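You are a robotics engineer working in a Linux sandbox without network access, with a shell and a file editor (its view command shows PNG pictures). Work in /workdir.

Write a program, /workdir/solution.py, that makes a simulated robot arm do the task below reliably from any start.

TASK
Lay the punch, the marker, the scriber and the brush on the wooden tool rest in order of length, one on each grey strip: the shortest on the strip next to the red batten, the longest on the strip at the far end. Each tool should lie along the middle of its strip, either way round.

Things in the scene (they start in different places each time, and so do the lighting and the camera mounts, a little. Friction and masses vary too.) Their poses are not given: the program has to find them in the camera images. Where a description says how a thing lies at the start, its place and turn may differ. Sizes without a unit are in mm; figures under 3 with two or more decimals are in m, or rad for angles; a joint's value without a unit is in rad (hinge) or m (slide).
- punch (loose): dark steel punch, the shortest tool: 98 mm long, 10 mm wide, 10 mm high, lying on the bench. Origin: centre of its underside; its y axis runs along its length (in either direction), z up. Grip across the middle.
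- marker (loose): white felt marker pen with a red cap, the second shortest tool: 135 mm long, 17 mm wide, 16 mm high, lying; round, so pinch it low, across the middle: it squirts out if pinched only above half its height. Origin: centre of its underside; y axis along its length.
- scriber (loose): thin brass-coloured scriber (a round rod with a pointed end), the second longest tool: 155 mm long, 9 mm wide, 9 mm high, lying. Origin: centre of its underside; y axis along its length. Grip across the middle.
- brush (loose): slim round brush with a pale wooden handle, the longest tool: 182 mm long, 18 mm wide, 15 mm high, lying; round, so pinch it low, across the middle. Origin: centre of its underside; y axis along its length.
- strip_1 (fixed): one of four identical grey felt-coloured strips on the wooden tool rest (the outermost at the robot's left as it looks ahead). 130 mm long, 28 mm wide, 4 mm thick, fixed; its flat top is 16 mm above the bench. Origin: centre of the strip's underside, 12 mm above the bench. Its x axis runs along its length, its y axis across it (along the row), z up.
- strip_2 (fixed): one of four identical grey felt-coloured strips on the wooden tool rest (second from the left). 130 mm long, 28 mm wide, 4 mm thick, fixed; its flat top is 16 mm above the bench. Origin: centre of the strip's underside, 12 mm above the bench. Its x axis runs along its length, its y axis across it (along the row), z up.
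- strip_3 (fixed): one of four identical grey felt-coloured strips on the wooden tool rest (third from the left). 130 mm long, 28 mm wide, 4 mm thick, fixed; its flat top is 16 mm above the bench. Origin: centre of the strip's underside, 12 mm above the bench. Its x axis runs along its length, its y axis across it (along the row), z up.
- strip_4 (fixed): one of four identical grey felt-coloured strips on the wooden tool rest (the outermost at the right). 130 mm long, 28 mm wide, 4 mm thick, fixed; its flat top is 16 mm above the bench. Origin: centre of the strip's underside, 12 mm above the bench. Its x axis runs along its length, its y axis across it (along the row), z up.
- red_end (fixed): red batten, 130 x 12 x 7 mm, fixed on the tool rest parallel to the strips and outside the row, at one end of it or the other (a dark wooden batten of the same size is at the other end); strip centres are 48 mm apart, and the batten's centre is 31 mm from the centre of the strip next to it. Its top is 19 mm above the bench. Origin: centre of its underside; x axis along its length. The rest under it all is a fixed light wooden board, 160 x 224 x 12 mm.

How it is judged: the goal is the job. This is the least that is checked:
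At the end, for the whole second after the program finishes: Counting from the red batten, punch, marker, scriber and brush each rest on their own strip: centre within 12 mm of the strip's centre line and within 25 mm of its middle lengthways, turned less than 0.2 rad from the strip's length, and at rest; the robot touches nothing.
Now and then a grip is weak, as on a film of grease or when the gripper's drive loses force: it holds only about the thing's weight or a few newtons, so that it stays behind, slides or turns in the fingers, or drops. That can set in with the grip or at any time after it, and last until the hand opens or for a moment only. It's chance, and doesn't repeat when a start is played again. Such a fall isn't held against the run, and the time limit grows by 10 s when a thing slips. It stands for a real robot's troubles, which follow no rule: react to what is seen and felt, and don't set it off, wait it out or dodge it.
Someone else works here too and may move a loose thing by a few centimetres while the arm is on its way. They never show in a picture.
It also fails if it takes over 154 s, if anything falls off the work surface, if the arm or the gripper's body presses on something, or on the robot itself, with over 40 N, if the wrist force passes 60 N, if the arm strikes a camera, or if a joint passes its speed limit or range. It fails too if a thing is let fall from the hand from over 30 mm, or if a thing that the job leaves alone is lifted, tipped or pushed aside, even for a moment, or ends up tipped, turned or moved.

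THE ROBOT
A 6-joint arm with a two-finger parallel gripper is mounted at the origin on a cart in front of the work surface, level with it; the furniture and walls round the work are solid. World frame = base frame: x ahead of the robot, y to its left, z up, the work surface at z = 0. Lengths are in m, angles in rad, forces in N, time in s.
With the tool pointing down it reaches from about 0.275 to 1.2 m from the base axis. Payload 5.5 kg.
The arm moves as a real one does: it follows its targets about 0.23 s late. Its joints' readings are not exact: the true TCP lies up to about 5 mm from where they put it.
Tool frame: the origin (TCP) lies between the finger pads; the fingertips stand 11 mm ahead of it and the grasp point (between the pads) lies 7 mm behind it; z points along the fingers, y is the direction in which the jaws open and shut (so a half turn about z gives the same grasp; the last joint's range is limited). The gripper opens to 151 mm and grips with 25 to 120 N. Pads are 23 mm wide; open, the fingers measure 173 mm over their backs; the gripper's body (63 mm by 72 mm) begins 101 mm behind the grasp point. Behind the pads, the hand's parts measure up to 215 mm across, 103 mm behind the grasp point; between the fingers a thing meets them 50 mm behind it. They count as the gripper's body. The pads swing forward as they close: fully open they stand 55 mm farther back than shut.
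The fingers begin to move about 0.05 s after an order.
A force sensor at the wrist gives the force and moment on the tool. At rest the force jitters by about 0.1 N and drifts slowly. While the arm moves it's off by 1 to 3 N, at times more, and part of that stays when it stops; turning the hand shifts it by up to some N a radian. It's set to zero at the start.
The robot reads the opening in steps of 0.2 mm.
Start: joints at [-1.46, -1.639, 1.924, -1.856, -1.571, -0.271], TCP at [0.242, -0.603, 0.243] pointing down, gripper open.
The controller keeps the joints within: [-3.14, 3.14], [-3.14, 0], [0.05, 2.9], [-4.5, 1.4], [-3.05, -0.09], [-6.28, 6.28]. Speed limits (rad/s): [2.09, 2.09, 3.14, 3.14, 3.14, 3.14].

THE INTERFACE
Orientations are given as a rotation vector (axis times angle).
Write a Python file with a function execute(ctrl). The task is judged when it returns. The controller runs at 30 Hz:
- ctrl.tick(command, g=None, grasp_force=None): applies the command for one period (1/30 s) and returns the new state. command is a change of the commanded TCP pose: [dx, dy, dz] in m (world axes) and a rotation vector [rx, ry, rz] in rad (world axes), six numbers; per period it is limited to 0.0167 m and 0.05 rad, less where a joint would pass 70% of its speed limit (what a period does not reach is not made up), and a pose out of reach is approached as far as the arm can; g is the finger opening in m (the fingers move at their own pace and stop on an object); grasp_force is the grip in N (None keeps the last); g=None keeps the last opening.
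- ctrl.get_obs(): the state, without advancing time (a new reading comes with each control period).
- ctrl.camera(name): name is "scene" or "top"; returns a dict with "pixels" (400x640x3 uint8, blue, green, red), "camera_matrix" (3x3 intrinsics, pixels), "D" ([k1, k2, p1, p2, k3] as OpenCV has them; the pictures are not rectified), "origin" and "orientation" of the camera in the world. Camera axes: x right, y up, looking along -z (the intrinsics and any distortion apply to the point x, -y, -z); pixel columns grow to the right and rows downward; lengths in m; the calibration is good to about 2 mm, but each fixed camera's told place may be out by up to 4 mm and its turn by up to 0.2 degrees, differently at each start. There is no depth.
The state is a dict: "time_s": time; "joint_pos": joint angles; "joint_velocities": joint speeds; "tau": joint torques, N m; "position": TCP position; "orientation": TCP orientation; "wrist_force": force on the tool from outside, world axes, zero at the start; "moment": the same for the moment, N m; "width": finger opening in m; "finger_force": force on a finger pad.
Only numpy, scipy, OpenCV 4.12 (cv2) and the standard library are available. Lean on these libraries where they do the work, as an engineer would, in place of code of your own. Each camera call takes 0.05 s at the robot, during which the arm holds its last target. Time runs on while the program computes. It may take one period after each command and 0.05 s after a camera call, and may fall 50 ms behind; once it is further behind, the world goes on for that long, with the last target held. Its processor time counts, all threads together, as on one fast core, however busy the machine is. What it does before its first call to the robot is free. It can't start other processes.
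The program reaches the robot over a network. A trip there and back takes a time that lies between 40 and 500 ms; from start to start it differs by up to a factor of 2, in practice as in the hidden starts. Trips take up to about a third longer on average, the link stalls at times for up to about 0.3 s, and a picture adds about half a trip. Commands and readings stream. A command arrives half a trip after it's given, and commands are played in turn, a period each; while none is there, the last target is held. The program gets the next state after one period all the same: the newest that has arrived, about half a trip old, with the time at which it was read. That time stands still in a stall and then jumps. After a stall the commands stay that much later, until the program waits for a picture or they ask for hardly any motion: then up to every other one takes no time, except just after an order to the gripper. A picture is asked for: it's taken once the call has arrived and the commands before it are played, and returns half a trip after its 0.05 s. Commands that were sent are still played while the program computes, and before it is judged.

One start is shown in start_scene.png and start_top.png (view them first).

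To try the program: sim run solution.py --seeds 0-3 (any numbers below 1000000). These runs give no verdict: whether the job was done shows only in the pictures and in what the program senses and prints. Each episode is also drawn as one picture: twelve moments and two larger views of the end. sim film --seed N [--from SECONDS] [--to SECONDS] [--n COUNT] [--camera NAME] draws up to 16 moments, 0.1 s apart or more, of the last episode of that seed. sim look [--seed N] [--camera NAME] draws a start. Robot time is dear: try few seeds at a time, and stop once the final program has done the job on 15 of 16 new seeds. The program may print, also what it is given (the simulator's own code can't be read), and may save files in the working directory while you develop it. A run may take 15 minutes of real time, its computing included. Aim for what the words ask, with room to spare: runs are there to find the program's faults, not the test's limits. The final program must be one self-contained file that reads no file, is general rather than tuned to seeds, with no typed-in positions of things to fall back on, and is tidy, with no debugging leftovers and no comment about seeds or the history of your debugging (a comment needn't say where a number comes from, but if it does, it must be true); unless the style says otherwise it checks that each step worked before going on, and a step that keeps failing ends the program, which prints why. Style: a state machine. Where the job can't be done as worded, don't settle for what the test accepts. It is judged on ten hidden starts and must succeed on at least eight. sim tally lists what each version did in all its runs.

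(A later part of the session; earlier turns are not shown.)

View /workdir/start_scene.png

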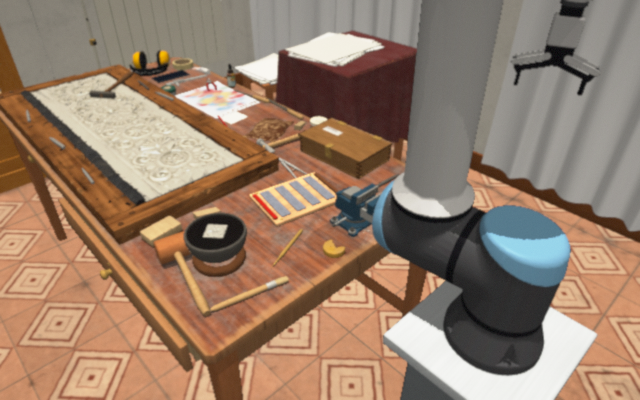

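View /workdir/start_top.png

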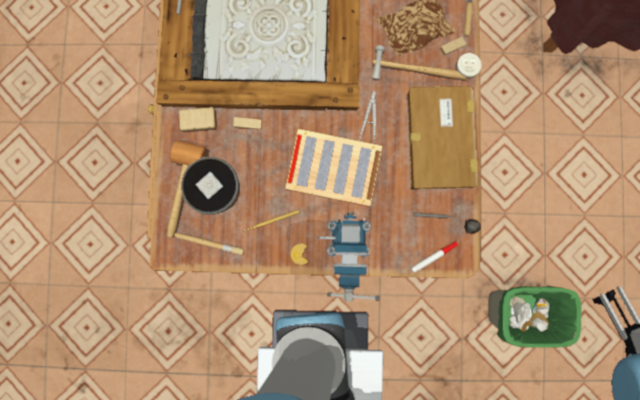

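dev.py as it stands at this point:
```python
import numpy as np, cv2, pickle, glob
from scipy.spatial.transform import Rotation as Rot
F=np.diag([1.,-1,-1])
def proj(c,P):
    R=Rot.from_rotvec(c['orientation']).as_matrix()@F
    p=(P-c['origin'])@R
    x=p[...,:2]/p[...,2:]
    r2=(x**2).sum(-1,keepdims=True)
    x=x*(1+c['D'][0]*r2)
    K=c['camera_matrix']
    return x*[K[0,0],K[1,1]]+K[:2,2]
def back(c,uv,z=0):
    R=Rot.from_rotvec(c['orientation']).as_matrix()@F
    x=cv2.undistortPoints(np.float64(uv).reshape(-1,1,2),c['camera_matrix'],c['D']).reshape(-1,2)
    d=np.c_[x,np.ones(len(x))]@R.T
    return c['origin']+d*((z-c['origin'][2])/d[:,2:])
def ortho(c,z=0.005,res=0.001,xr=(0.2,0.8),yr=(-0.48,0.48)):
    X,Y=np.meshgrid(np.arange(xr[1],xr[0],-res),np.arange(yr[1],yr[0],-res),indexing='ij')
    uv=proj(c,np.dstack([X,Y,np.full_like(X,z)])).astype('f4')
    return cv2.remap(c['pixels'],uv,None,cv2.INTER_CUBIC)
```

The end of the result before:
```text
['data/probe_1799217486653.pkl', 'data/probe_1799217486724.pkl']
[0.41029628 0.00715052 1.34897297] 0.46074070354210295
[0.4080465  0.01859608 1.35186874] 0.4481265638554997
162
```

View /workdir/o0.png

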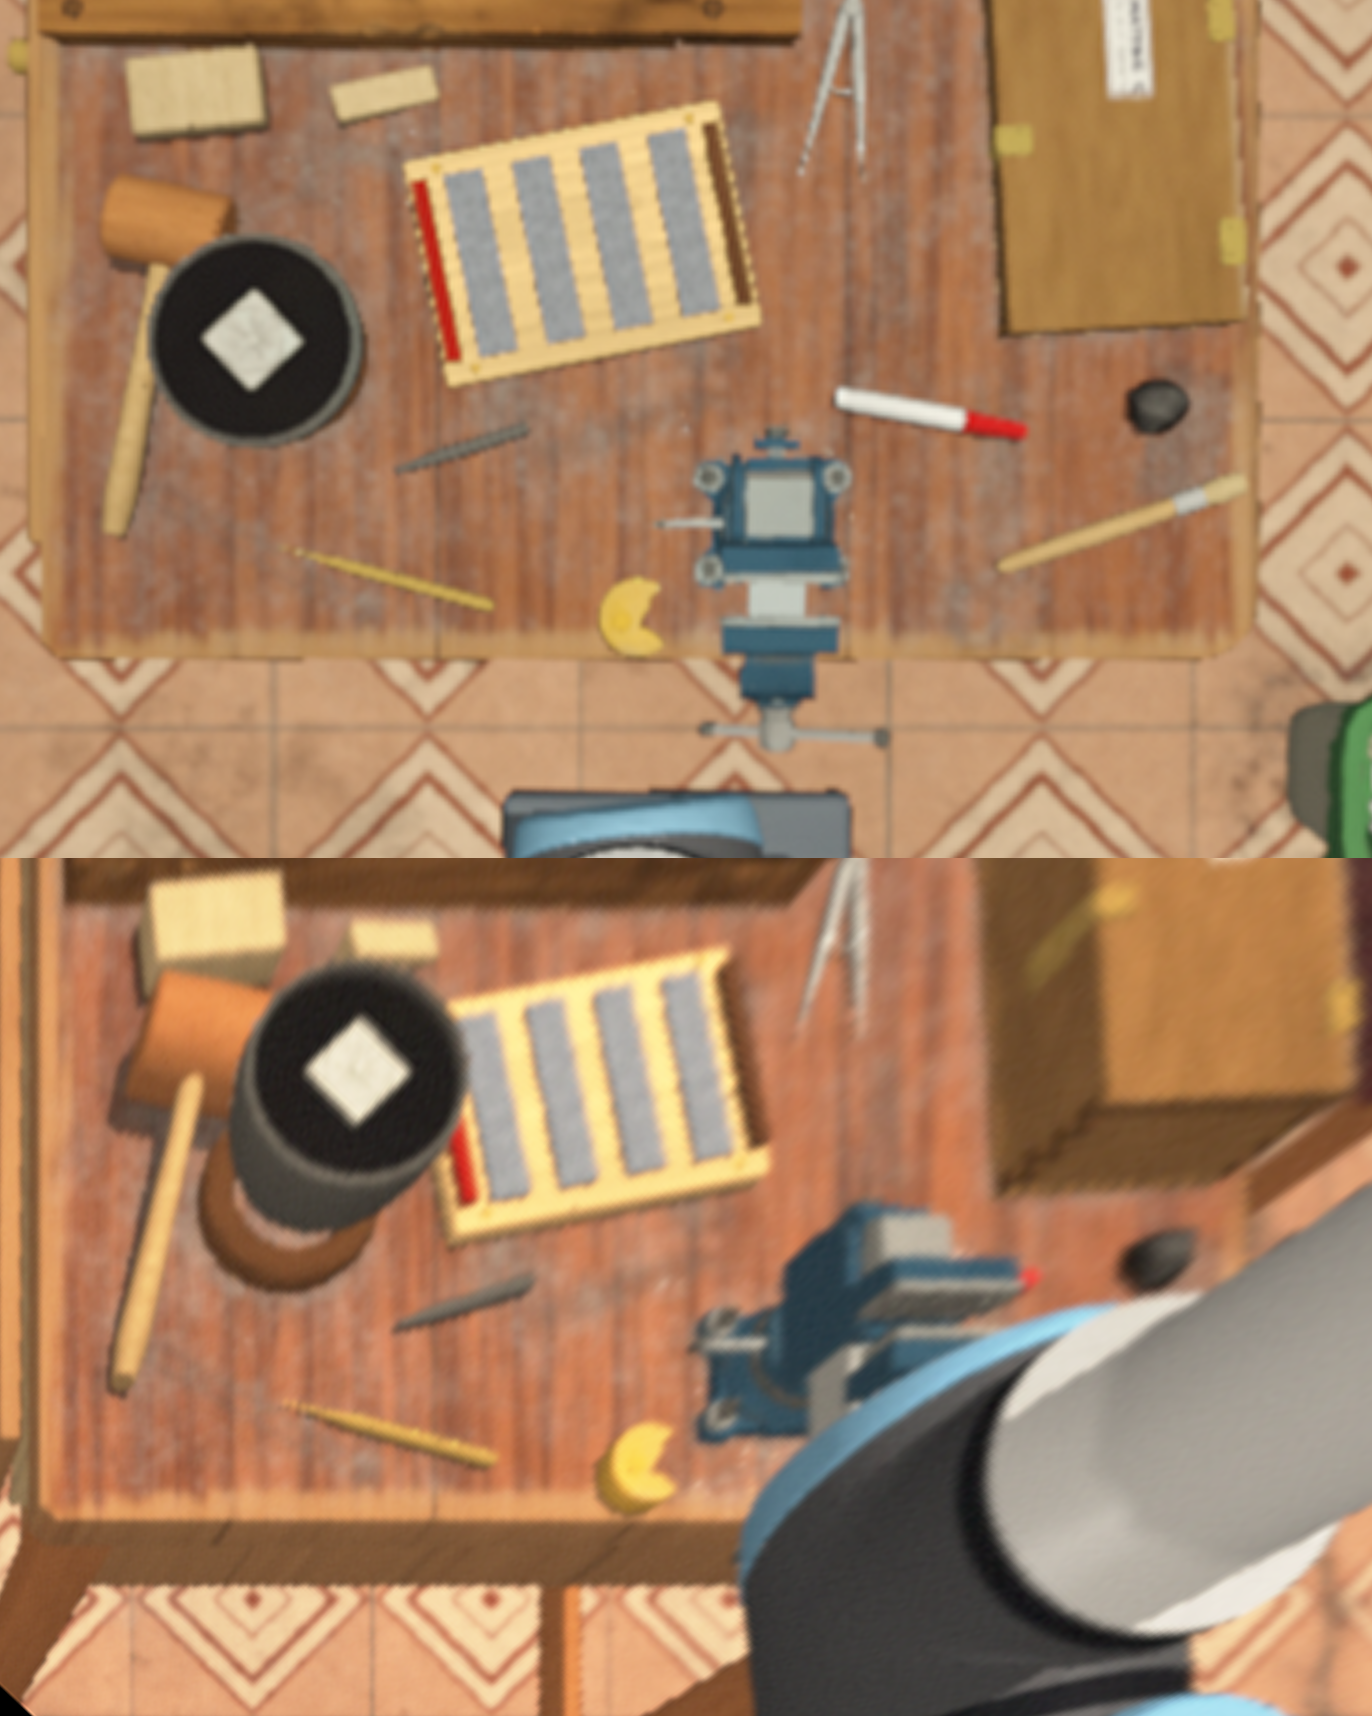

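```bash
cd /workdir; cat > probe2.py <<'E'
import numpy as np, pickle, time
from scipy.spatial.transform import Rotation as Rot
def execute(ctrl):
    o=ctrl.get_obs(); log=[]; pics={}
    S=dict(p=o['position'].copy(),R=Rot.from_rotvec(o['orientation']),o=o,tag='')
    def tick(d,g=None,f=None):
        o=ctrl.tick(list(d),g,f); S['o']=o; S['p']=S['p']+d[:3]; S['R']=Rot.from_rotvec(d[3:])*S['R']
        log.append(dict(o,cmd=S['p'].copy(),tag=S['tag'])); return o
    def wait(n,g=None,f=None):
        for i in range(n): tick(np.zeros(6),g if i==0 else None,f if i==0 else None)
    def move(p,yaw,T):
        R=Rot.from_euler('z',yaw)*Rot.from_euler('x',np.pi)
        d=np.r_[np.array(p)-S['p'],(R*S['R'].inv()).as_rotvec()]
        n=int(T*30); s=np.linspace(0,1,n+1); s=s*s*(3-2*s)
        for k in np.diff(s): tick(d*k)
    def shot(n): pics[n]={c:ctrl.camera(c) for c in ['top','scene']}
    def touch(v):
        f0=S['o']['wrist_force'][2]
        while S['o']['wrist_force'][2]-f0<3 and S['p'][2]>-0.005: tick(np.array([0,0,-v/30,0,0,0]))
        wait(20)
    shot('home')
    S['tag']='go'; wait(1,0.04,40)
    move([0.5,-0.2,0.18],-np.pi/2,2.0); move([0.5,-0.2,0.02],-np.pi/2,1.2); wait(20)
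    shot('low')
    S['tag']='t40'; touch(0.004); move([0.5,-0.2,0.02],-np.pi/2,.4)
    S['tag']='close'; wait(30,0.0)
    S['tag']='t0'; touch(0.004); move([0.5,-0.2,0.02],-np.pi/2,.4)
    S['tag']='open'; wait(20,0.044)
    S['tag']='go2'; move([0.5,-0.2,0.17],-np.pi/2,1.0); move([0.385,0.26,0.17],-np.pi/2,2.0);move([0.385,0.26,0.07],-np.pi/2,0.8); wait(15); shot('marker')
    move([0.385,0.26,0.17],-np.pi/2,0.7);move([0.43,0.11,0.17],-np.pi/4,1.2);move([0.43,0.11,0.07],-np.pi/4,0.8); wait(15); shot('punch')
    pickle.dump((log,pics),open('data/p2.pkl','wb'))
E
sim run probe2.py --seeds 0
python3 -c "
from dev import *
log,pics=pickle.load(open('data/p2.pkl','rb'))
for i,l in enumerate(log[:420]):
  if i%4==0: print(i,l['tag'],'%.3f'%l['time_s'],(l['cmd']*1e3).round(1),(l['position']*1e3).round(2),l['wrist_force'].round(1),'%.1f %.1f'%(l['width']*1e3,l['finger_force']))
cv2.imwrite('a.png',np.vstack([np.hstack([p['top']['pixels'],p['scene']['pixels']]) for p in pics.values()]))
"
```

View /workdir/a.png

```text
seed 0: stopped at 11.17 s: the force at the wrist passed 60 N (11.17 s)
  peaks (forces smoothed over 0.04 s; joint_speed as a share of its limit): {'wrist_N': 60.1, 'joint_speed': 0.29}
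seed 0 drawn, picture: /workdir/pics/film_3_0.png
1 run
Traceback (most recent call last):
  File "<string>", line 3, in <module>
    log,pics=pickle.load(open('data/p2.pkl','rb'))
                         ~~~~^^^^^^^^^^^^^^^^^^^^
FileNotFoundError: [Errno 2] No such file or directory: 'data/p2.pkl'
```

```text
The path /workdir/a.png does not exist. Please provide a valid path.
```

```bash
cd /workdir; python3 - <<'E'
s=open('probe2.py').read()
s=s.replace("""        while S['o']['wrist_force'][2]-f0<3 and S['p'][2]>-0.005: tick(np.array([0,0,-v/30,0,0,0]))
        wait(20)
""","""        while S['o']['wrist_force'][2]-f0<3 and S['p'][2]>-0.005: tick(np.array([0,0,-v/30,0,0,0]))
        wait(20); print(S['tag'],S['p'],S['o']['wrist_force'])
        pickle.dump((log,pics),open('data/p2.pkl','wb'))
""").replace("touch(0.004)","touch(0.001)").replace("0.02],","0.016],")
open('probe2.py','w').write(s)
E
sim run probe2.py --seeds 0
python3 -c "
from dev import *
log,pics=pickle.load(open('data/p2.pkl','rb'))
for i,l in enumerate(log[:900]):
  if (i<120 and i%4==0) or l['wrist_force'][2]>2 or l['tag'] in('close','open') or i%20==0: print(i,l['tag'],'%.3f'%l['time_s'],(l['cmd']*1e3).round(2),(l['position']*1e3).round(2),l['wrist_force'].round(1),'%.1f %.1f'%(l['width']*1e3,l['finger_force']))
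cv2.imwrite('a.png',np.vstack([np.hstack([p['top']['pixels'],p['scene']['pixels']]) for p in pics.values()]))
"
```

View /workdir/a.png

```text
seed 0: ran (24.26 s)
  peaks (forces smoothed over 0.04 s; joint_speed as a share of its limit): {'wrist_N': 17.16, 'joint_speed': 0.43}
  printed:
    t40 [ 0.5    -0.2     0.0114] [-4.01082978  4.33587736 15.25105472]
    t0 [ 0.5        -0.2         0.01413333] [-2.7632273   3.60704102 12.62787161]
seed 0 drawn, picture: /workdir/pics/film_4_0.png
1 run
0 go 0.267 [ 242.18 -603.21  243.01] [ 242.18 -603.22  243.01] [-0.  -0.  -0.1] 150.8 0.0
4 go 0.450 [ 245.46 -598.08  242.21] [ 242.18 -603.23  243.03] [ 0.  -0.1  0.1] 148.7 0.0
8 go 0.583 [ 254.71 -583.62  239.95] [ 242.53 -602.7   242.93] [-0.7 -0.4 -0.4] 133.1 0.0
12 go 0.717 [ 268.99 -561.28  236.46] [ 245.56 -598.    242.18] [-1.  -0.8 -0.4] 111.2 0.0
16 go 0.850 [ 287.4  -532.49  231.96] [ 253.28 -586.1   240.33] [-0.3 -1.5 -0.1] 84.8 0.0
20 go 0.983 [ 309.02 -498.68  226.67] [ 265.94 -566.73  237.37] [-0.7 -1.  -0.8] 63.3 0.0
24 go 1.117 [ 332.93 -461.28  220.83] [ 282.97 -540.67  233.37] [-0.8 -0.1 -0.3] 41.7 0.0
28 go 1.250 [ 358.22 -421.74  214.65] [ 303.52 -509.19  228.5 ] [-0.2 -0.6  0.2] 40.0 0.0
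32 go 1.383 [ 383.96 -381.48  208.36] [ 326.65 -473.65  222.95] [ 1.   1.  -0.2] 40.0 0.0
36 go 1.517 [ 409.25 -341.93  202.18] [ 351.41 -435.46  216.94] [ 1.   0.5 -0.2] 40.0 0.0
40 go 1.650 [ 433.16 -304.54  196.34] [ 376.82 -396.05  210.71] [1.4 0.6 0.3] 40.0 0.0
44 go 1.783 [ 454.78 -270.73  191.05] [ 401.95 -356.83  204.5 ] [-0.1  0.4 -0.2] 40.0 0.0
48 go 1.917 [ 473.19 -241.93  186.55] [ 425.89 -319.23  198.58] [2.3 0.  0.1] 40.0 0.0
52 go 2.050 [ 487.47 -219.59  183.06] [ 447.72 -284.63  193.14] [ 2.9  0.1 -0.1] 40.0 0.0
56 go 2.183 [ 496.72 -205.14  180.8 ] [ 466.6  -254.48  188.43] [ 1.3  0.2 -0.5] 40.0 0.0
60 go 2.317 [ 500. -200.  180.] [ 481.65 -230.19  184.66] [2.  0.8 0.6] 40.0 0.0
64 go 2.450 [ 500.   -200.    174.38] [ 492.01 -213.26  182.03] [ 2.3  0.8 -0.5] 40.0 0.0
68 go 2.583 [ 500.  -200.   159.3] [ 497.27 -204.66  180.15] [ 2.4 -0.1  0.3] 40.0 0.0
72 go 2.717 [ 500.   -200.    137.48] [ 499.3  -201.62  174.67] [ 2.   0.2 -0.1] 40.0 0.0
76 go 2.850 [ 500.   -200.    111.61] [ 499.97 -200.65  162.09] [ 2.  -1.2  0.7] 40.0 0.0
80 go 2.983 [ 500.   -200.     84.39] [ 500.35 -200.49  143.09] [ 1.8 -1.   0.5] 40.0 0.0
84 go 3.117 [ 500.   -200.     58.52] [ 500.51 -200.49  119.31] [ 2.2 -0.5 -0.3] 40.0 0.0
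88 go 3.250 [ 500.  -200.    36.7] [ 500.57 -200.5    93.35] [ 2.  -0.9  0.2] 40.0 0.0
92 go 3.383 [ 500.   -200.     21.62] [ 500.51 -200.44   67.87] [ 1.9 -0.7 -0.7] 40.0 0.0
96 go 3.517 [ 500. -200.   16.] [ 500.34 -200.3    45.54] [ 2.1 -0.2 -1.2] 40.0 0.0
100 go 3.650 [ 500. -200.   16.] [ 500.15 -200.15   29.11] [ 1.5 -0.6 -1.4] 40.0 0.0
104 go 3.783 [ 500. -200.   16.] [ 500.04 -200.06   20.61] [ 1.8 -1.   0.4] 40.0 0.4
108 go 3.917 [ 500. -200.   16.] [ 500.09 -200.13   17.56] [ 2.  -1.2  1.3] 40.0 0.7
112 go 4.050 [ 500. -200.   16.] [ 500.13 -200.16   16.59] [ 1.8 -1.   1.6] 40.0 0.7
114 go 4.117 [ 500. -200.   16.] [ 500.15 -200.19   16.42] [ 1.9 -1.2  2.1] 40.0 0.8
115 go 4.150 [ 500. -200.   16.] [ 500.17 -200.2    16.37] [ 1.8 -1.   2.2] 40.0 0.8
116 go 4.183 [ 500. -200.   16.] [ 500.17 -200.21   16.33] [ 1.8 -1.1  2.1] 40.0 0.8
117 t40 4.558 [ 500.   -200.     15.97] [ 500.2  -200.24   16.22] [ 1.9 -1.1  2.3] 40.0 0.9
118 t40 4.592 [ 500.   -200.     15.93] [ 500.2  -200.24   16.22] [ 1.9 -1.1  2.3] 40.0 0.9
119 t40 4.625 [ 500.  -200.    15.9] [ 500.2  -200.24   16.22] [ 1.8 -1.2  2.3] 40.0 0.9
120 t40 4.658 [ 500.   -200.     15.87] [ 500.2  -200.24   16.22] [ 1.8 -1.2  2.4] 40.0 0.9
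121 t40 4.692 [ 500.   -200.     15.83] [ 500.2  -200.24   16.22] [ 1.8 -1.2  2.3] 40.0 0.9
122 t40 4.725 [ 500.  -200.    15.8] [ 500.2  -200.24   16.21] [ 1.9 -1.2  2.3] 40.0 0.9
123 t40 4.758 [ 500.   -200.     15.77] [ 500.2  -200.24   16.2 ] [ 1.8 -1.2  2.3] 40.0 0.9
124 t40 4.783 [ 500.   -200.     15.73] [ 500.21 -200.25   16.2 ] [ 1.8 -1.2  2.3] 40.0 0.9
125 t40 4.825 [ 500.  -200.    15.7] [ 500.21 -200.25   16.18] [ 1.8 -1.2  2.3] 40.0 0.9
126 t40 4.858 [ 500.   -200.     15.67] [ 500.21 -200.25   16.16] [ 1.8 -1.3  2.4] 40.0 0.9
127 t40 4.892 [ 500.   -200.     15.63] [ 500.21 -200.26   16.14] [ 1.9 -1.3  2.5] 40.0 1.0
128 t40 4.925 [ 500.  -200.    15.6] [ 500.22 -200.26   16.11] [ 1.8 -1.3  2.5] 40.0 1.0
129 t40 4.958 [ 500.   -200.     15.57] [ 500.22 -200.26   16.09] [ 1.8 -1.3  2.6] 40.0 1.0
130 t40 4.992 [ 500.   -200.     15.53] [ 500.23 -200.27   16.07] [ 1.9 -1.4  2.7] 40.0 1.0
131 t40 5.017 [ 500.  -200.    15.5] [ 500.23 -200.28   16.04] [ 1.8 -1.4  2.6] 40.0 1.0
132 t40 5.058 [ 500.   -200.     15.47] [ 500.23 -200.28   16.01] [ 1.8 -1.4  2.7] 40.0 1.1
133 t40 5.092 [ 500.   -200.     15.43] [ 500.24 -200.29   15.99] [ 1.8 -1.4  2.9] 40.0 1.1
134 t40 5.125 [ 500.  -200.    15.4] [ 500.25 -200.29   15.96] [ 1.8 -1.3  2.4] 40.0 0.9
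135 t40 5.158 [ 500.   -200.     15.37] [ 500.24 -200.27   15.92] [ 1.7 -1.3  2.4] 40.0 1.0
136 t40 5.192 [ 500.   -200.     15.33] [ 500.24 -200.27   15.88] [ 1.8 -1.5  2.9] 40.0 1.0
137 t40 5.225 [ 500.  -200.    15.3] [ 500.25 -200.29   15.86] [ 1.9 -1.5  3. ] 40.0 1.1
138 t40 5.258 [ 500.   -200.     15.27] [ 500.25 -200.29   15.83] [ 1.9 -1.5  2.8] 40.0 1.0
139 t40 5.283 [ 500.   -200.     15.23] [ 500.25 -200.29   15.81] [ 2.  -1.6  2.8] 40.0 1.1
140 t40 5.325 [ 500.  -200.    15.2] [ 500.26 -200.3    15.77] [ 1.9 -1.6  2.9] 40.0 1.1
141 t40 5.350 [ 500.   -200.     15.17] [ 500.26 -200.31   15.75] [ 1.9 -1.5  3.3] 40.0 1.2
142 t40 5.392 [ 500.   -200.     15.13] [ 500.27 -200.32   15.72] [ 1.8 -1.6  3.3] 40.0 1.2
143 t40 5.417 [ 500.  -200.    15.1] [ 500.28 -200.33   15.7 ] [ 1.8 -1.6  3.2] 40.0 1.2
149 t40 5.617 [ 500.  -200.    14.9] [ 500.19 -200.2    15.4 ] [ 1.9 -1.1  2.1] 40.0 0.8
150 t40 5.658 [ 500.   -200.     14.87] [ 500.19 -200.21   15.36] [ 2.  -1.2  2. ] 40.0 0.8
151 t40 5.692 [ 500.   -200.     14.83] [ 500.19 -200.21   15.33] [ 1.9 -1.3  2.2] 40.0 0.8
152 t40 5.725 [ 500.  -200.    14.8] [ 500.19 -200.22   15.3 ] [ 2.  -1.4  2.2] 40.0 0.8
153 t40 5.758 [ 500.   -200.     14.77] [ 500.2  -200.23   15.27] [ 2.  -1.3  2.3] 40.0 0.9
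154 t40 5.792 [ 500.   -200.     14.73] [ 500.21 -200.23   15.25] [ 2.  -1.4  2.3] 40.0 0.9
155 t40 5.825 [ 500.  -200.    14.7] [ 500.21 -200.23   15.22] [ 2.  -1.4  2.3] 40.0 0.9
156 t40 5.858 [ 500.   -200.     14.67] [ 500.21 -200.24   15.19] [ 2.  -1.3  2.4] 40.0 0.9
157 t40 5.892 [ 500.   -200.     14.63] [ 500.22 -200.25   15.16] [ 1.9 -1.4  2.5] 40.0 0.9
158 t40 5.925 [ 500.  -200.    14.6] [ 500.22 -200.26   15.13] [ 2.  -1.4  2.5] 40.0 1.0
159 t40 5.958 [ 500.   -200.     14.57] [ 500.23 -200.27   15.11] [ 2.  -1.5  2.6] 40.0 1.0
160 t40 5.983 [ 500.   -200.     14.53] [ 500.23 -200.28   15.09] [ 1.9 -1.5  2.7] 40.0 1.0
170 t40 6.325 [ 500.  -200.    14.2] [ 500.19 -200.22   14.7 ] [ 2.  -1.2  2.2] 40.0 0.8
172 t40 6.392 [ 500.   -200.     14.13] [ 500.2  -200.23   14.64] [ 2.1 -1.3  2.1] 40.0 0.9
173 t40 6.425 [ 500.  -200.    14.1] [ 500.21 -200.24   14.61] [ 2.  -1.3  2.1] 40.0 0.9
174 t40 6.458 [ 500.   -200.     14.07] [ 500.21 -200.25   14.59] [ 2.  -1.4  2.3] 40.0 0.9
175 t40 6.492 [ 500.   -200.     14.03] [ 500.21 -200.25   14.56] [ 2.  -1.3  2.4] 40.0 1.0
180 t40 6.658 [ 500.   -200.     13.87] [ 500.16 -200.18   14.33] [ 2.1 -0.9  1.7] 40.0 0.7
185 t40 6.825 [ 500.  -200.    13.7] [ 500.18 -200.21   14.19] [ 2.  -1.   2.1] 40.0 0.8
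186 t40 6.858 [ 500.   -200.     13.67] [ 500.19 -200.22   14.16] [ 1.9 -1.1  2. ] 40.0 0.8
187 t40 6.892 [ 500.   -200.     13.63] [ 500.19 -200.22   14.13] [ 1.9 -1.2  2.3] 40.0 0.8
188 t40 6.925 [ 500.  -200.    13.6] [ 500.2  -200.23   14.11] [ 1.8 -1.   2.3] 40.0 0.9
200 t40 7.317 [ 500.  -200.    13.2] [ 500.18 -200.21   13.7 ] [ 2.  -1.1  1.8] 40.0 0.8
220 t40 7.992 [ 500.   -200.     12.53] [ 500.15 -200.18   12.99] [ 2.2 -1.   1.5] 40.0 0.7
240 t40 8.658 [ 500.   -200.     11.87] [ 500.01 -200.02   12.18] [ 1.9 -0.6 -0.3] 40.0 0.0
251 t40 9.025 [ 500.  -200.    11.5] [ 500.02 -200.01   11.83] [1.  0.2 2.7] 40.0 1.4
252 t40 9.058 [ 500.   -200.     11.47] [ 500.02 -200.02   11.82] [0.5 0.6 3.8] 40.0 2.0
253 t40 9.092 [ 500.   -200.     11.43] [ 500.03 -200.02   11.81] [0. 1. 5.] 40.0 2.5
254 t40 9.125 [ 500.  -200.    11.4] [ 500.04 -200.03   11.8 ] [-0.3  1.4  6.2] 40.0 3.1
255 t40 9.158 [ 500.  -200.    11.4] [ 500.04 -200.03   11.79] [-0.8  1.8  7.3] 40.0 3.7
256 t40 9.183 [ 500.  -200.    11.4] [ 500.05 -200.03   11.78] [-1.2  2.   8.2] 40.0 4.1
257 t40 9.217 [ 500.  -200.    11.4] [ 500.05 -200.03   11.77] [-1.6  2.3  9.4] 40.0 4.7
258 t40 9.258 [ 500.  -200.    11.4] [ 500.06 -200.04   11.76] [-2.3  2.9 10.9] 40.0 5.5
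259 t40 9.292 [ 500.  -200.    11.4] [ 500.07 -200.04   11.76] [-2.5  3.2 11.9] 40.0 6.0
260 t40 9.325 [ 500.  -200.    11.4] [ 500.07 -200.04   11.75] [-3.   3.6 12.8] 40.0 6.4
261 t40 9.358 [ 500.  -200.    11.4] [ 500.07 -200.04   11.75] [-3.2  3.8 13.4] 40.0 6.7
262 t40 9.392 [ 500.  -200.    11.4] [ 500.08 -200.05   11.74] [-3.4  4.  13.9] 40.0 7.0
263 t40 9.425 [ 500.  -200.    11.4] [ 500.08 -200.05   11.74] [-3.6  4.  14.3] 40.0 7.2
264 t40 9.450 [ 500.  -200.    11.4] [ 500.08 -200.05   11.74] [-3.6  4.1 14.4] 40.0 7.3
265 t40 9.450 [ 500.  -200.    11.4] [ 500.08 -200.05   11.74] [-3.6  4.1 14.4] 40.0 7.3
266 t40 9.525 [ 500.  -200.    11.4] [ 500.08 -200.05   11.74] [-3.8  4.2 14.9] 40.0 7.5
267 t40 9.558 [ 500.  -200.    11.4] [ 500.08 -200.05   11.74] [-3.8  4.3 15. ] 40.0 7.5
268 t40 9.592 [ 500.  -200.    11.4] [ 500.08 -200.05   11.74] [-3.9  4.3 15.1] 40.0 7.6
269 t40 9.617 [ 500.  -200.    11.4] [ 500.08 -200.05   11.74] [-3.9  4.3 15.1] 40.0 7.6
270 t40 9.658 [ 500.  -200.    11.4] [ 500.08 -200.05   11.73] [-3.9  4.2 15.2] 40.0 7.6
271 t40 9.692 [ 500.  -200.    11.4] [ 500.09 -200.05   11.74] [-3.9  4.4 15.2] 40.0 7.6
272 t40 9.725 [ 500.  -200.    11.4] [ 500.09 -200.05   11.74] [-4.   4.3 15.2] 40.0 7.6
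273 t40 9.758 [ 500.  -200.    11.4] [ 500.08 -200.05   11.74] [-4.   4.2 15.3] 40.0 7.7
274 t40 9.792 [ 500.  -200.    11.4] [ 500.08 -200.05   11.73] [-4.   4.3 15.3] 40.0 7.7
275 t40 9.825 [ 500.   -200.     11.49] [ 500.09 -200.05   11.74] [-4.   4.3 15.3] 40.0 7.7
276 t40 9.858 [ 500.   -200.     11.74] [ 500.08 -200.05   11.73] [-4.1  4.3 15.3] 40.0 7.7
277 t40 9.892 [ 500.   -200.     12.12] [ 500.09 -200.05   11.74] [-4.1  4.2 15.3] 40.0 7.7
278 t40 9.925 [ 500.   -200.     12.59] [ 500.09 -200.05   11.74] [-3.9  4.3 15.3] 40.0 7.7
279 t40 9.958 [ 500.   -200.     13.13] [ 500.09 -200.05   11.74] [-3.9  4.1 15. ] 40.0 7.5
280 t40 9.992 [ 500.  -200.    13.7] [ 500.08 -200.05   11.75] [-3.4  3.7 13.2] 40.0 6.6
281 t40 10.025 [ 500.   -200.     14.27] [ 500.07 -200.04   11.78] [-2.1  2.6  9.3] 40.0 4.8
282 t40 10.058 [ 500.   -200.     14.81] [ 500.04 -200.02   11.83] [0.2 0.9 3.9] 40.0 2.0
287 close 10.225 [ 500. -200.   16.] [ 499.98 -199.99   13.09] [ 1.7 -0.6 -0.1] 40.0 0.0
288 close 10.258 [ 500. -200.   16.] [ 499.99 -199.99   13.52] [ 1.7 -0.7 -0.2] 40.0 0.0
289 close 10.292 [ 500. -200.   16.] [ 499.99 -200.     13.94] [ 2.  -0.9 -0.1] 40.0 0.0
290 close 10.325 [ 500. -200.   16.] [ 500.   -200.     14.34] [ 2.1 -0.8  0.1] 39.4 0.0
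291 close 10.358 [ 500. -200.   16.] [ 500.02 -200.02   14.7 ] [ 2.  -1.   0.1] 34.9 0.0
292 close 10.392 [ 500. -200.   16.] [ 500.02 -200.02   15.  ] [ 1.9 -0.6 -0.2] 29.6 0.0
293 close 10.425 [ 500. -200.   16.] [ 500.03 -200.02   15.23] [ 2.1 -0.7  0. ] 24.3 0.0
294 close 10.458 [ 500. -200.   16.] [ 500.03 -200.02   15.42] [ 2.  -0.5 -0.1] 19.0 0.0
295 close 10.483 [ 500. -200.   16.] [ 500.04 -200.03   15.54] [ 2.1 -0.5 -0.1] 15.1 0.0
296 close 10.525 [ 500. -200.   16.] [ 500.04 -200.03   15.68] [ 1.9 -0.6 -0.1] 8.3 0.0
297 close 10.558 [ 500. -200.   16.] [ 500.02 -200.02   15.76] [ 1.8 -0.5 -0.1] 3.0 0.0
298 close 10.592 [ 500. -200.   16.] [ 500.02 -200.01   15.82] [ 2.  -0.5 -0. ] 0.2 0.0
299 close 10.625 [ 500. -200.   16.] [ 500.01 -200.01   15.86] [ 1.9 -0.6  0. ] 0.0 0.0
300 close 10.658 [ 500. -200.   16.] [ 500.01 -200.01   15.9 ] [ 2.1 -0.7 -0. ] 0.0 0.0
301 close 10.692 [ 500. -200.   16.] [ 500.01 -200.01   15.93] [ 2.  -0.5  0. ] 0.0 0.0
302 close 10.725 [ 500. -200.   16.] [ 500.01 -200.01   15.95] [ 1.9 -0.6 -0. ] 0.0 0.0
303 close 10.758 [ 500. -200.   16.] [ 500.01 -200.01   15.96] [ 1.9 -0.6 -0. ] 0.0 0.0
304 close 10.792 [ 500. -200.   16.] [ 500.   -200.     15.97] [ 1.9 -0.6 -0. ] 0.0 0.0
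305 close 10.825 [ 500. -200.   16.] [ 500.   -200.     15.98] [ 1.9 -0.6 -0. ] 0.0 0.0
306 close 10.858 [ 500. -200.   16.] [ 500.   -200.     15.98] [ 2.  -0.6  0. ] 0.0 0.0
307 close 10.892 [ 500. -200.   16.] [ 500.   -200.     15.99] [ 1.9 -0.6  0.1] 0.0 0.0
308 close 10.925 [ 500. -200.   16.] [ 500.   -200.     15.99] [ 1.9 -0.5 -0. ] 0.0 0.0
309 close 10.958 [ 500. -200.   16.] [ 500.   -200.     15.99] [ 1.9 -0.5 -0.1] 0.0 0.0
310 close 10.992 [ 500. -200.   16.] [ 500. -200.   16.] [ 1.9 -0.5 -0.1] 0.0 0.0
311 close 11.025 [ 500. -200.   16.] [ 500. -200.   16.] [ 1.9 -0.5 -0. ] 0.0 0.0
312 close 11.058 [ 500. -200.   16.] [ 500. -200.   16.] [ 2.  -0.6 -0.1] 0.0 0.0
313 close 11.092 [ 500. -200.   16.] [ 500. -200.   16.] [ 1.9 -0.5 -0. ] 0.0 0.0
314 close 11.125 [ 500. -200.   16.] [ 500. -200.   16.] [ 2.  -0.6 -0. ] -0.0 0.0
315 close 11.158 [ 500. -200.   16.] [ 500. -200.   16.] [ 1.8 -0.5  0. ] 0.0 0.0
316 close 11.192 [ 500. -200.   16.] [ 500. -200.   16.] [ 1.9 -0.5  0. ] 0.0 0.0
320 t0 11.325 [ 500.   -200.     15.87] [ 500. -200.   16.] [ 1.9 -0.5 -0.1] 0.0 0.0
340 t0 11.992 [ 500.  -200.    15.2] [ 500.  -200.    15.5] [ 2.2 -0.5 -0.1] -0.0 0.0
360 t0 12.658 [ 500.   -200.     14.53] [ 500.   -200.     14.83] [ 2.2 -0.4  0.1] 0.0 0.0
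370 t0 12.992 [ 500.  -200.    14.2] [ 500.02 -200.01   14.52] [1.6 0.1 2. ] 0.0 1.0
371 t0 13.025 [ 500.   -200.     14.17] [ 500.03 -200.02   14.51] [1.3 0.4 3. ] 0.0 1.5
372 t0 13.058 [ 500.   -200.     14.13] [ 500.04 -200.02   14.5 ] [0.9 0.8 4.1] 0.0 2.0
373 t0 13.092 [ 500.   -200.     14.13] [ 500.05 -200.02   14.49] [0.5 1.3 5.1] 0.0 2.6
374 t0 13.125 [ 500.   -200.     14.13] [ 500.06 -200.02   14.48] [0.  1.6 6.3] 0.0 3.1
375 t0 13.158 [ 500.   -200.     14.13] [ 500.06 -200.03   14.47] [-0.4  1.9  7.4] 0.0 3.7
376 t0 13.183 [ 500.   -200.     14.13] [ 500.07 -200.03   14.46] [-0.7  2.3  8.2] 0.0 4.1
377 t0 13.225 [ 500.   -200.     14.13] [ 500.08 -200.03   14.45] [-1.2  2.5  9.5] 0.0 4.7
378 t0 13.258 [ 500.   -200.     14.13] [ 500.09 -200.04   14.45] [-1.5  2.9 10.2] 0.0 5.1
379 t0 13.292 [ 500.   -200.     14.13] [ 500.09 -200.04   14.44] [-1.9  3.1 10.9] 0.0 5.4
380 t0 13.325 [ 500.   -200.     14.13] [ 500.1  -200.04   14.44] [-2.   3.2 11.3] 0.0 5.7
381 t0 13.358 [ 500.   -200.     14.13] [ 500.1  -200.04   14.44] [-2.2  3.4 11.6] 0.0 5.8
382 t0 13.392 [ 500.   -200.     14.13] [ 500.1  -200.04   14.44] [-2.2  3.4 12. ] 0.0 6.0
383 t0 13.425 [ 500.   -200.     14.13] [ 500.11 -200.04   14.44] [-2.4  3.5 12.1] 0.0 6.1
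384 t0 13.458 [ 500.   -200.     14.13] [ 500.11 -200.04   14.43] [-2.5  3.6 12.3] 0.0 6.1
385 t0 13.492 [ 500.   -200.     14.13] [ 500.11 -200.04   14.43] [-2.6  3.6 12.4] 0.0 6.2
386 t0 13.525 [ 500.   -200.     14.13] [ 500.11 -200.04   14.43] [-2.5  3.5 12.5] 0.0 6.2
387 t0 13.550 [ 500.   -200.     14.13] [ 500.11 -200.04   14.44] [-2.6  3.6 12.5] 0.0 6.2
388 t0 13.592 [ 500.   -200.     14.13] [ 500.11 -200.04   14.43] [-2.6  3.7 12.5] 0.0 6.3
389 t0 13.625 [ 500.   -200.     14.13] [ 500.11 -200.04   14.43] [-2.6  3.6 12.6] 0.0 6.3
390 t0 13.650 [ 500.   -200.     14.13] [ 500.11 -200.04   14.43] [-2.6  3.7 12.6] 0.0 6.3
391 t0 13.692 [ 500.   -200.     14.13] [ 500.11 -200.04   14.43] [-2.6  3.7 12.7] 0.0 6.3
392 t0 13.725 [ 500.   -200.     14.13] [ 500.11 -200.04   14.43] [-2.8  3.6 12.6] 0.0 6.3
393 t0 13.758 [ 500.   -200.     14.17] [ 500.11 -200.04   14.43] [-2.7  3.7 12.6] 0.0 6.3
394 t0 13.792 [ 500.   -200.     14.27] [ 500.11 -200.04   14.43] [-2.7  3.7 12.7] 0.0 6.3
395 t0 13.825 [ 500.   -200.     14.43] [ 500.11 -200.04   14.43] [-2.7  3.7 12.7] 0.0 6.3
396 t0 13.858 [ 500.   -200.     14.62] [ 500.11 -200.04   14.43] [-2.7  3.6 12.6] 0.0 6.3
397 t0 13.892 [ 500.   -200.     14.84] [ 500.11 -200.04   14.43] [-2.5  3.7 12.4] 0.0 6.3
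398 t0 13.917 [ 500.   -200.     15.07] [ 500.11 -200.04   14.44] [-2.5  3.5 12.1] 0.0 6.1
399 t0 13.958 [ 500.  -200.    15.3] [ 500.1  -200.04   14.45] [-2.1  3.  10.6] 0.0 5.2
400 t0 13.992 [ 500.   -200.     15.52] [ 500.09 -200.03   14.47] [-1.2  2.2  8.2] 0.0 4.0
401 t0 14.025 [ 500.   -200.     15.71] [ 500.07 -200.02   14.5 ] [-0.1  1.2  4.9] 0.0 2.5
402 t0 14.050 [ 500.   -200.     15.86] [ 500.05 -200.02   14.52] [0.8 0.5 2.4] 0.0 1.2
405 open 14.158 [ 500. -200.   16.] [ 500.   -200.     14.84] [ 2.  -0.4 -0. ] 0.0 0.0
406 open 14.192 [ 500. -200.   16.] [ 500.   -200.     15.01] [ 2.  -0.6  0.1] -0.0 0.0
407 open 14.225 [ 500. -200.   16.] [ 500.   -200.     15.17] [ 2.  -0.4  0. ] 0.0 0.0
408 open 14.250 [ 500. -200.   16.] [ 500.   -200.     15.29] [ 2.  -0.5  0.1] 0.0 0.0
409 open 14.292 [ 500. -200.   16.] [ 500.01 -200.     15.47] [ 1.9 -0.4  0.1] 5.1 0.0
410 open 14.325 [ 500. -200.   16.] [ 500.01 -200.01   15.6 ] [ 1.9 -0.5  0. ] 10.2 0.0
411 open 14.358 [ 500. -200.   16.] [ 500.01 -200.01   15.69] [ 1.9 -0.6  0. ] 15.5 0.0
412 open 14.392 [ 500. -200.   16.] [ 500.01 -200.01   15.77] [ 1.9 -0.6  0.1] 20.9 0.0
413 open 14.425 [ 500. -200.   16.] [ 500.01 -200.01   15.82] [ 1.9 -0.6  0. ] 26.2 0.0
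414 open 14.458 [ 500. -200.   16.] [ 500.01 -200.     15.87] [ 1.9 -0.7  0. ] 31.7 0.0
415 open 14.492 [ 500. -200.   16.] [ 500.01 -200.01   15.9 ] [ 1.9 -0.6  0.1] 37.1 0.0
416 open 14.525 [ 500. -200.   16.] [ 500.   -200.     15.93] [ 1.8 -0.7  0.2] 42.4 0.0
417 open 14.550 [ 500. -200.   16.] [ 500.01 -200.     15.94] [ 1.8 -0.7  0.1] 43.7 0.0
418 open 14.583 [ 500. -200.   16.] [ 500.01 -200.01   15.96] [ 1.9 -0.6 -0.1] 43.9 0.0
419 open 14.625 [ 500. -200.   16.] [ 500.   -200.     15.97] [ 1.9 -0.8 -0.1] 44.1 0.0
420 open 14.658 [ 500. -200.   16.] [ 500.   -200.01   15.98] [ 1.8 -0.7 -0.1] 44.1 0.0
421 open 14.692 [ 500. -200.   16.] [ 500.   -200.     15.99] [ 1.9 -0.7 -0. ] 44.1 0.0
422 open 14.725 [ 500. -200.   16.] [ 500.   -200.     15.99] [ 1.9 -0.7 -0.1] 44.1 0.0
423 open 14.750 [ 500. -200.   16.] [ 500.   -200.     15.99] [ 1.8 -0.7 -0. ] 44.1 0.0
424 open 14.792 [ 500. -200.   16.] [ 500. -200.   16.] [ 1.9 -0.7 -0.1] 44.1 0.0
440 go2 15.325 [ 500.   -200.    100.69] [ 499.99 -200.02   41.68] [ 1.2 -0.3 -1.4] 44.1 0.0
460 go2 15.992 [ 496.78 -187.12  170.  ] [ 500.5  -200.32  161.11] [ 1.6 -0.8  1.1] 44.1 0.0
480 go2 16.658 [453.93 -15.73 170.  ] [ 478.94 -112.98  170.21] [ 1.8 -1.6  0.2] 44.1 0.0
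500 go2 17.325 [400.86 196.55 170.  ] [429.56  90.95 170.1 ] [ 1.4 -0.3 -0.2] 44.1 0.0
520 go2 17.992 [385.   260.   154.37] [388.55 247.65 170.04] [1.3 0.8 0. ] 44.1 0.0
540 go2 18.658 [385. 260.  70.] [385.52 260.07 100.4 ] [ 2.1 -0.5 -1. ] 44.1 0.0
560 go2 19.642 [385.   260.    95.93] [384.88 259.97  70.58] [ 1.9 -0.2 -0.6] 44.1 0.0
580 go2 20.308 [388.33 248.89 170.  ] [385.79 260.02 159.69] [ 2.  -0.1  0.9] 44.1 0.0
600 go2 20.975 [421.51 138.29 170.  ] [406.62 189.94 170.  ] [ 0.6 -0.3 -0.5] 44.1 0.0
620 go2 21.633 [430.   110.   132.38] [429.63 112.25 166.64] [-2.1  0.   0.5] 44.1 0.0
640 go2 22.308 [430. 110.  70.] [430.06 109.98  78.26] [-2.1  0.5 -0.7] 44.1 0.0
```

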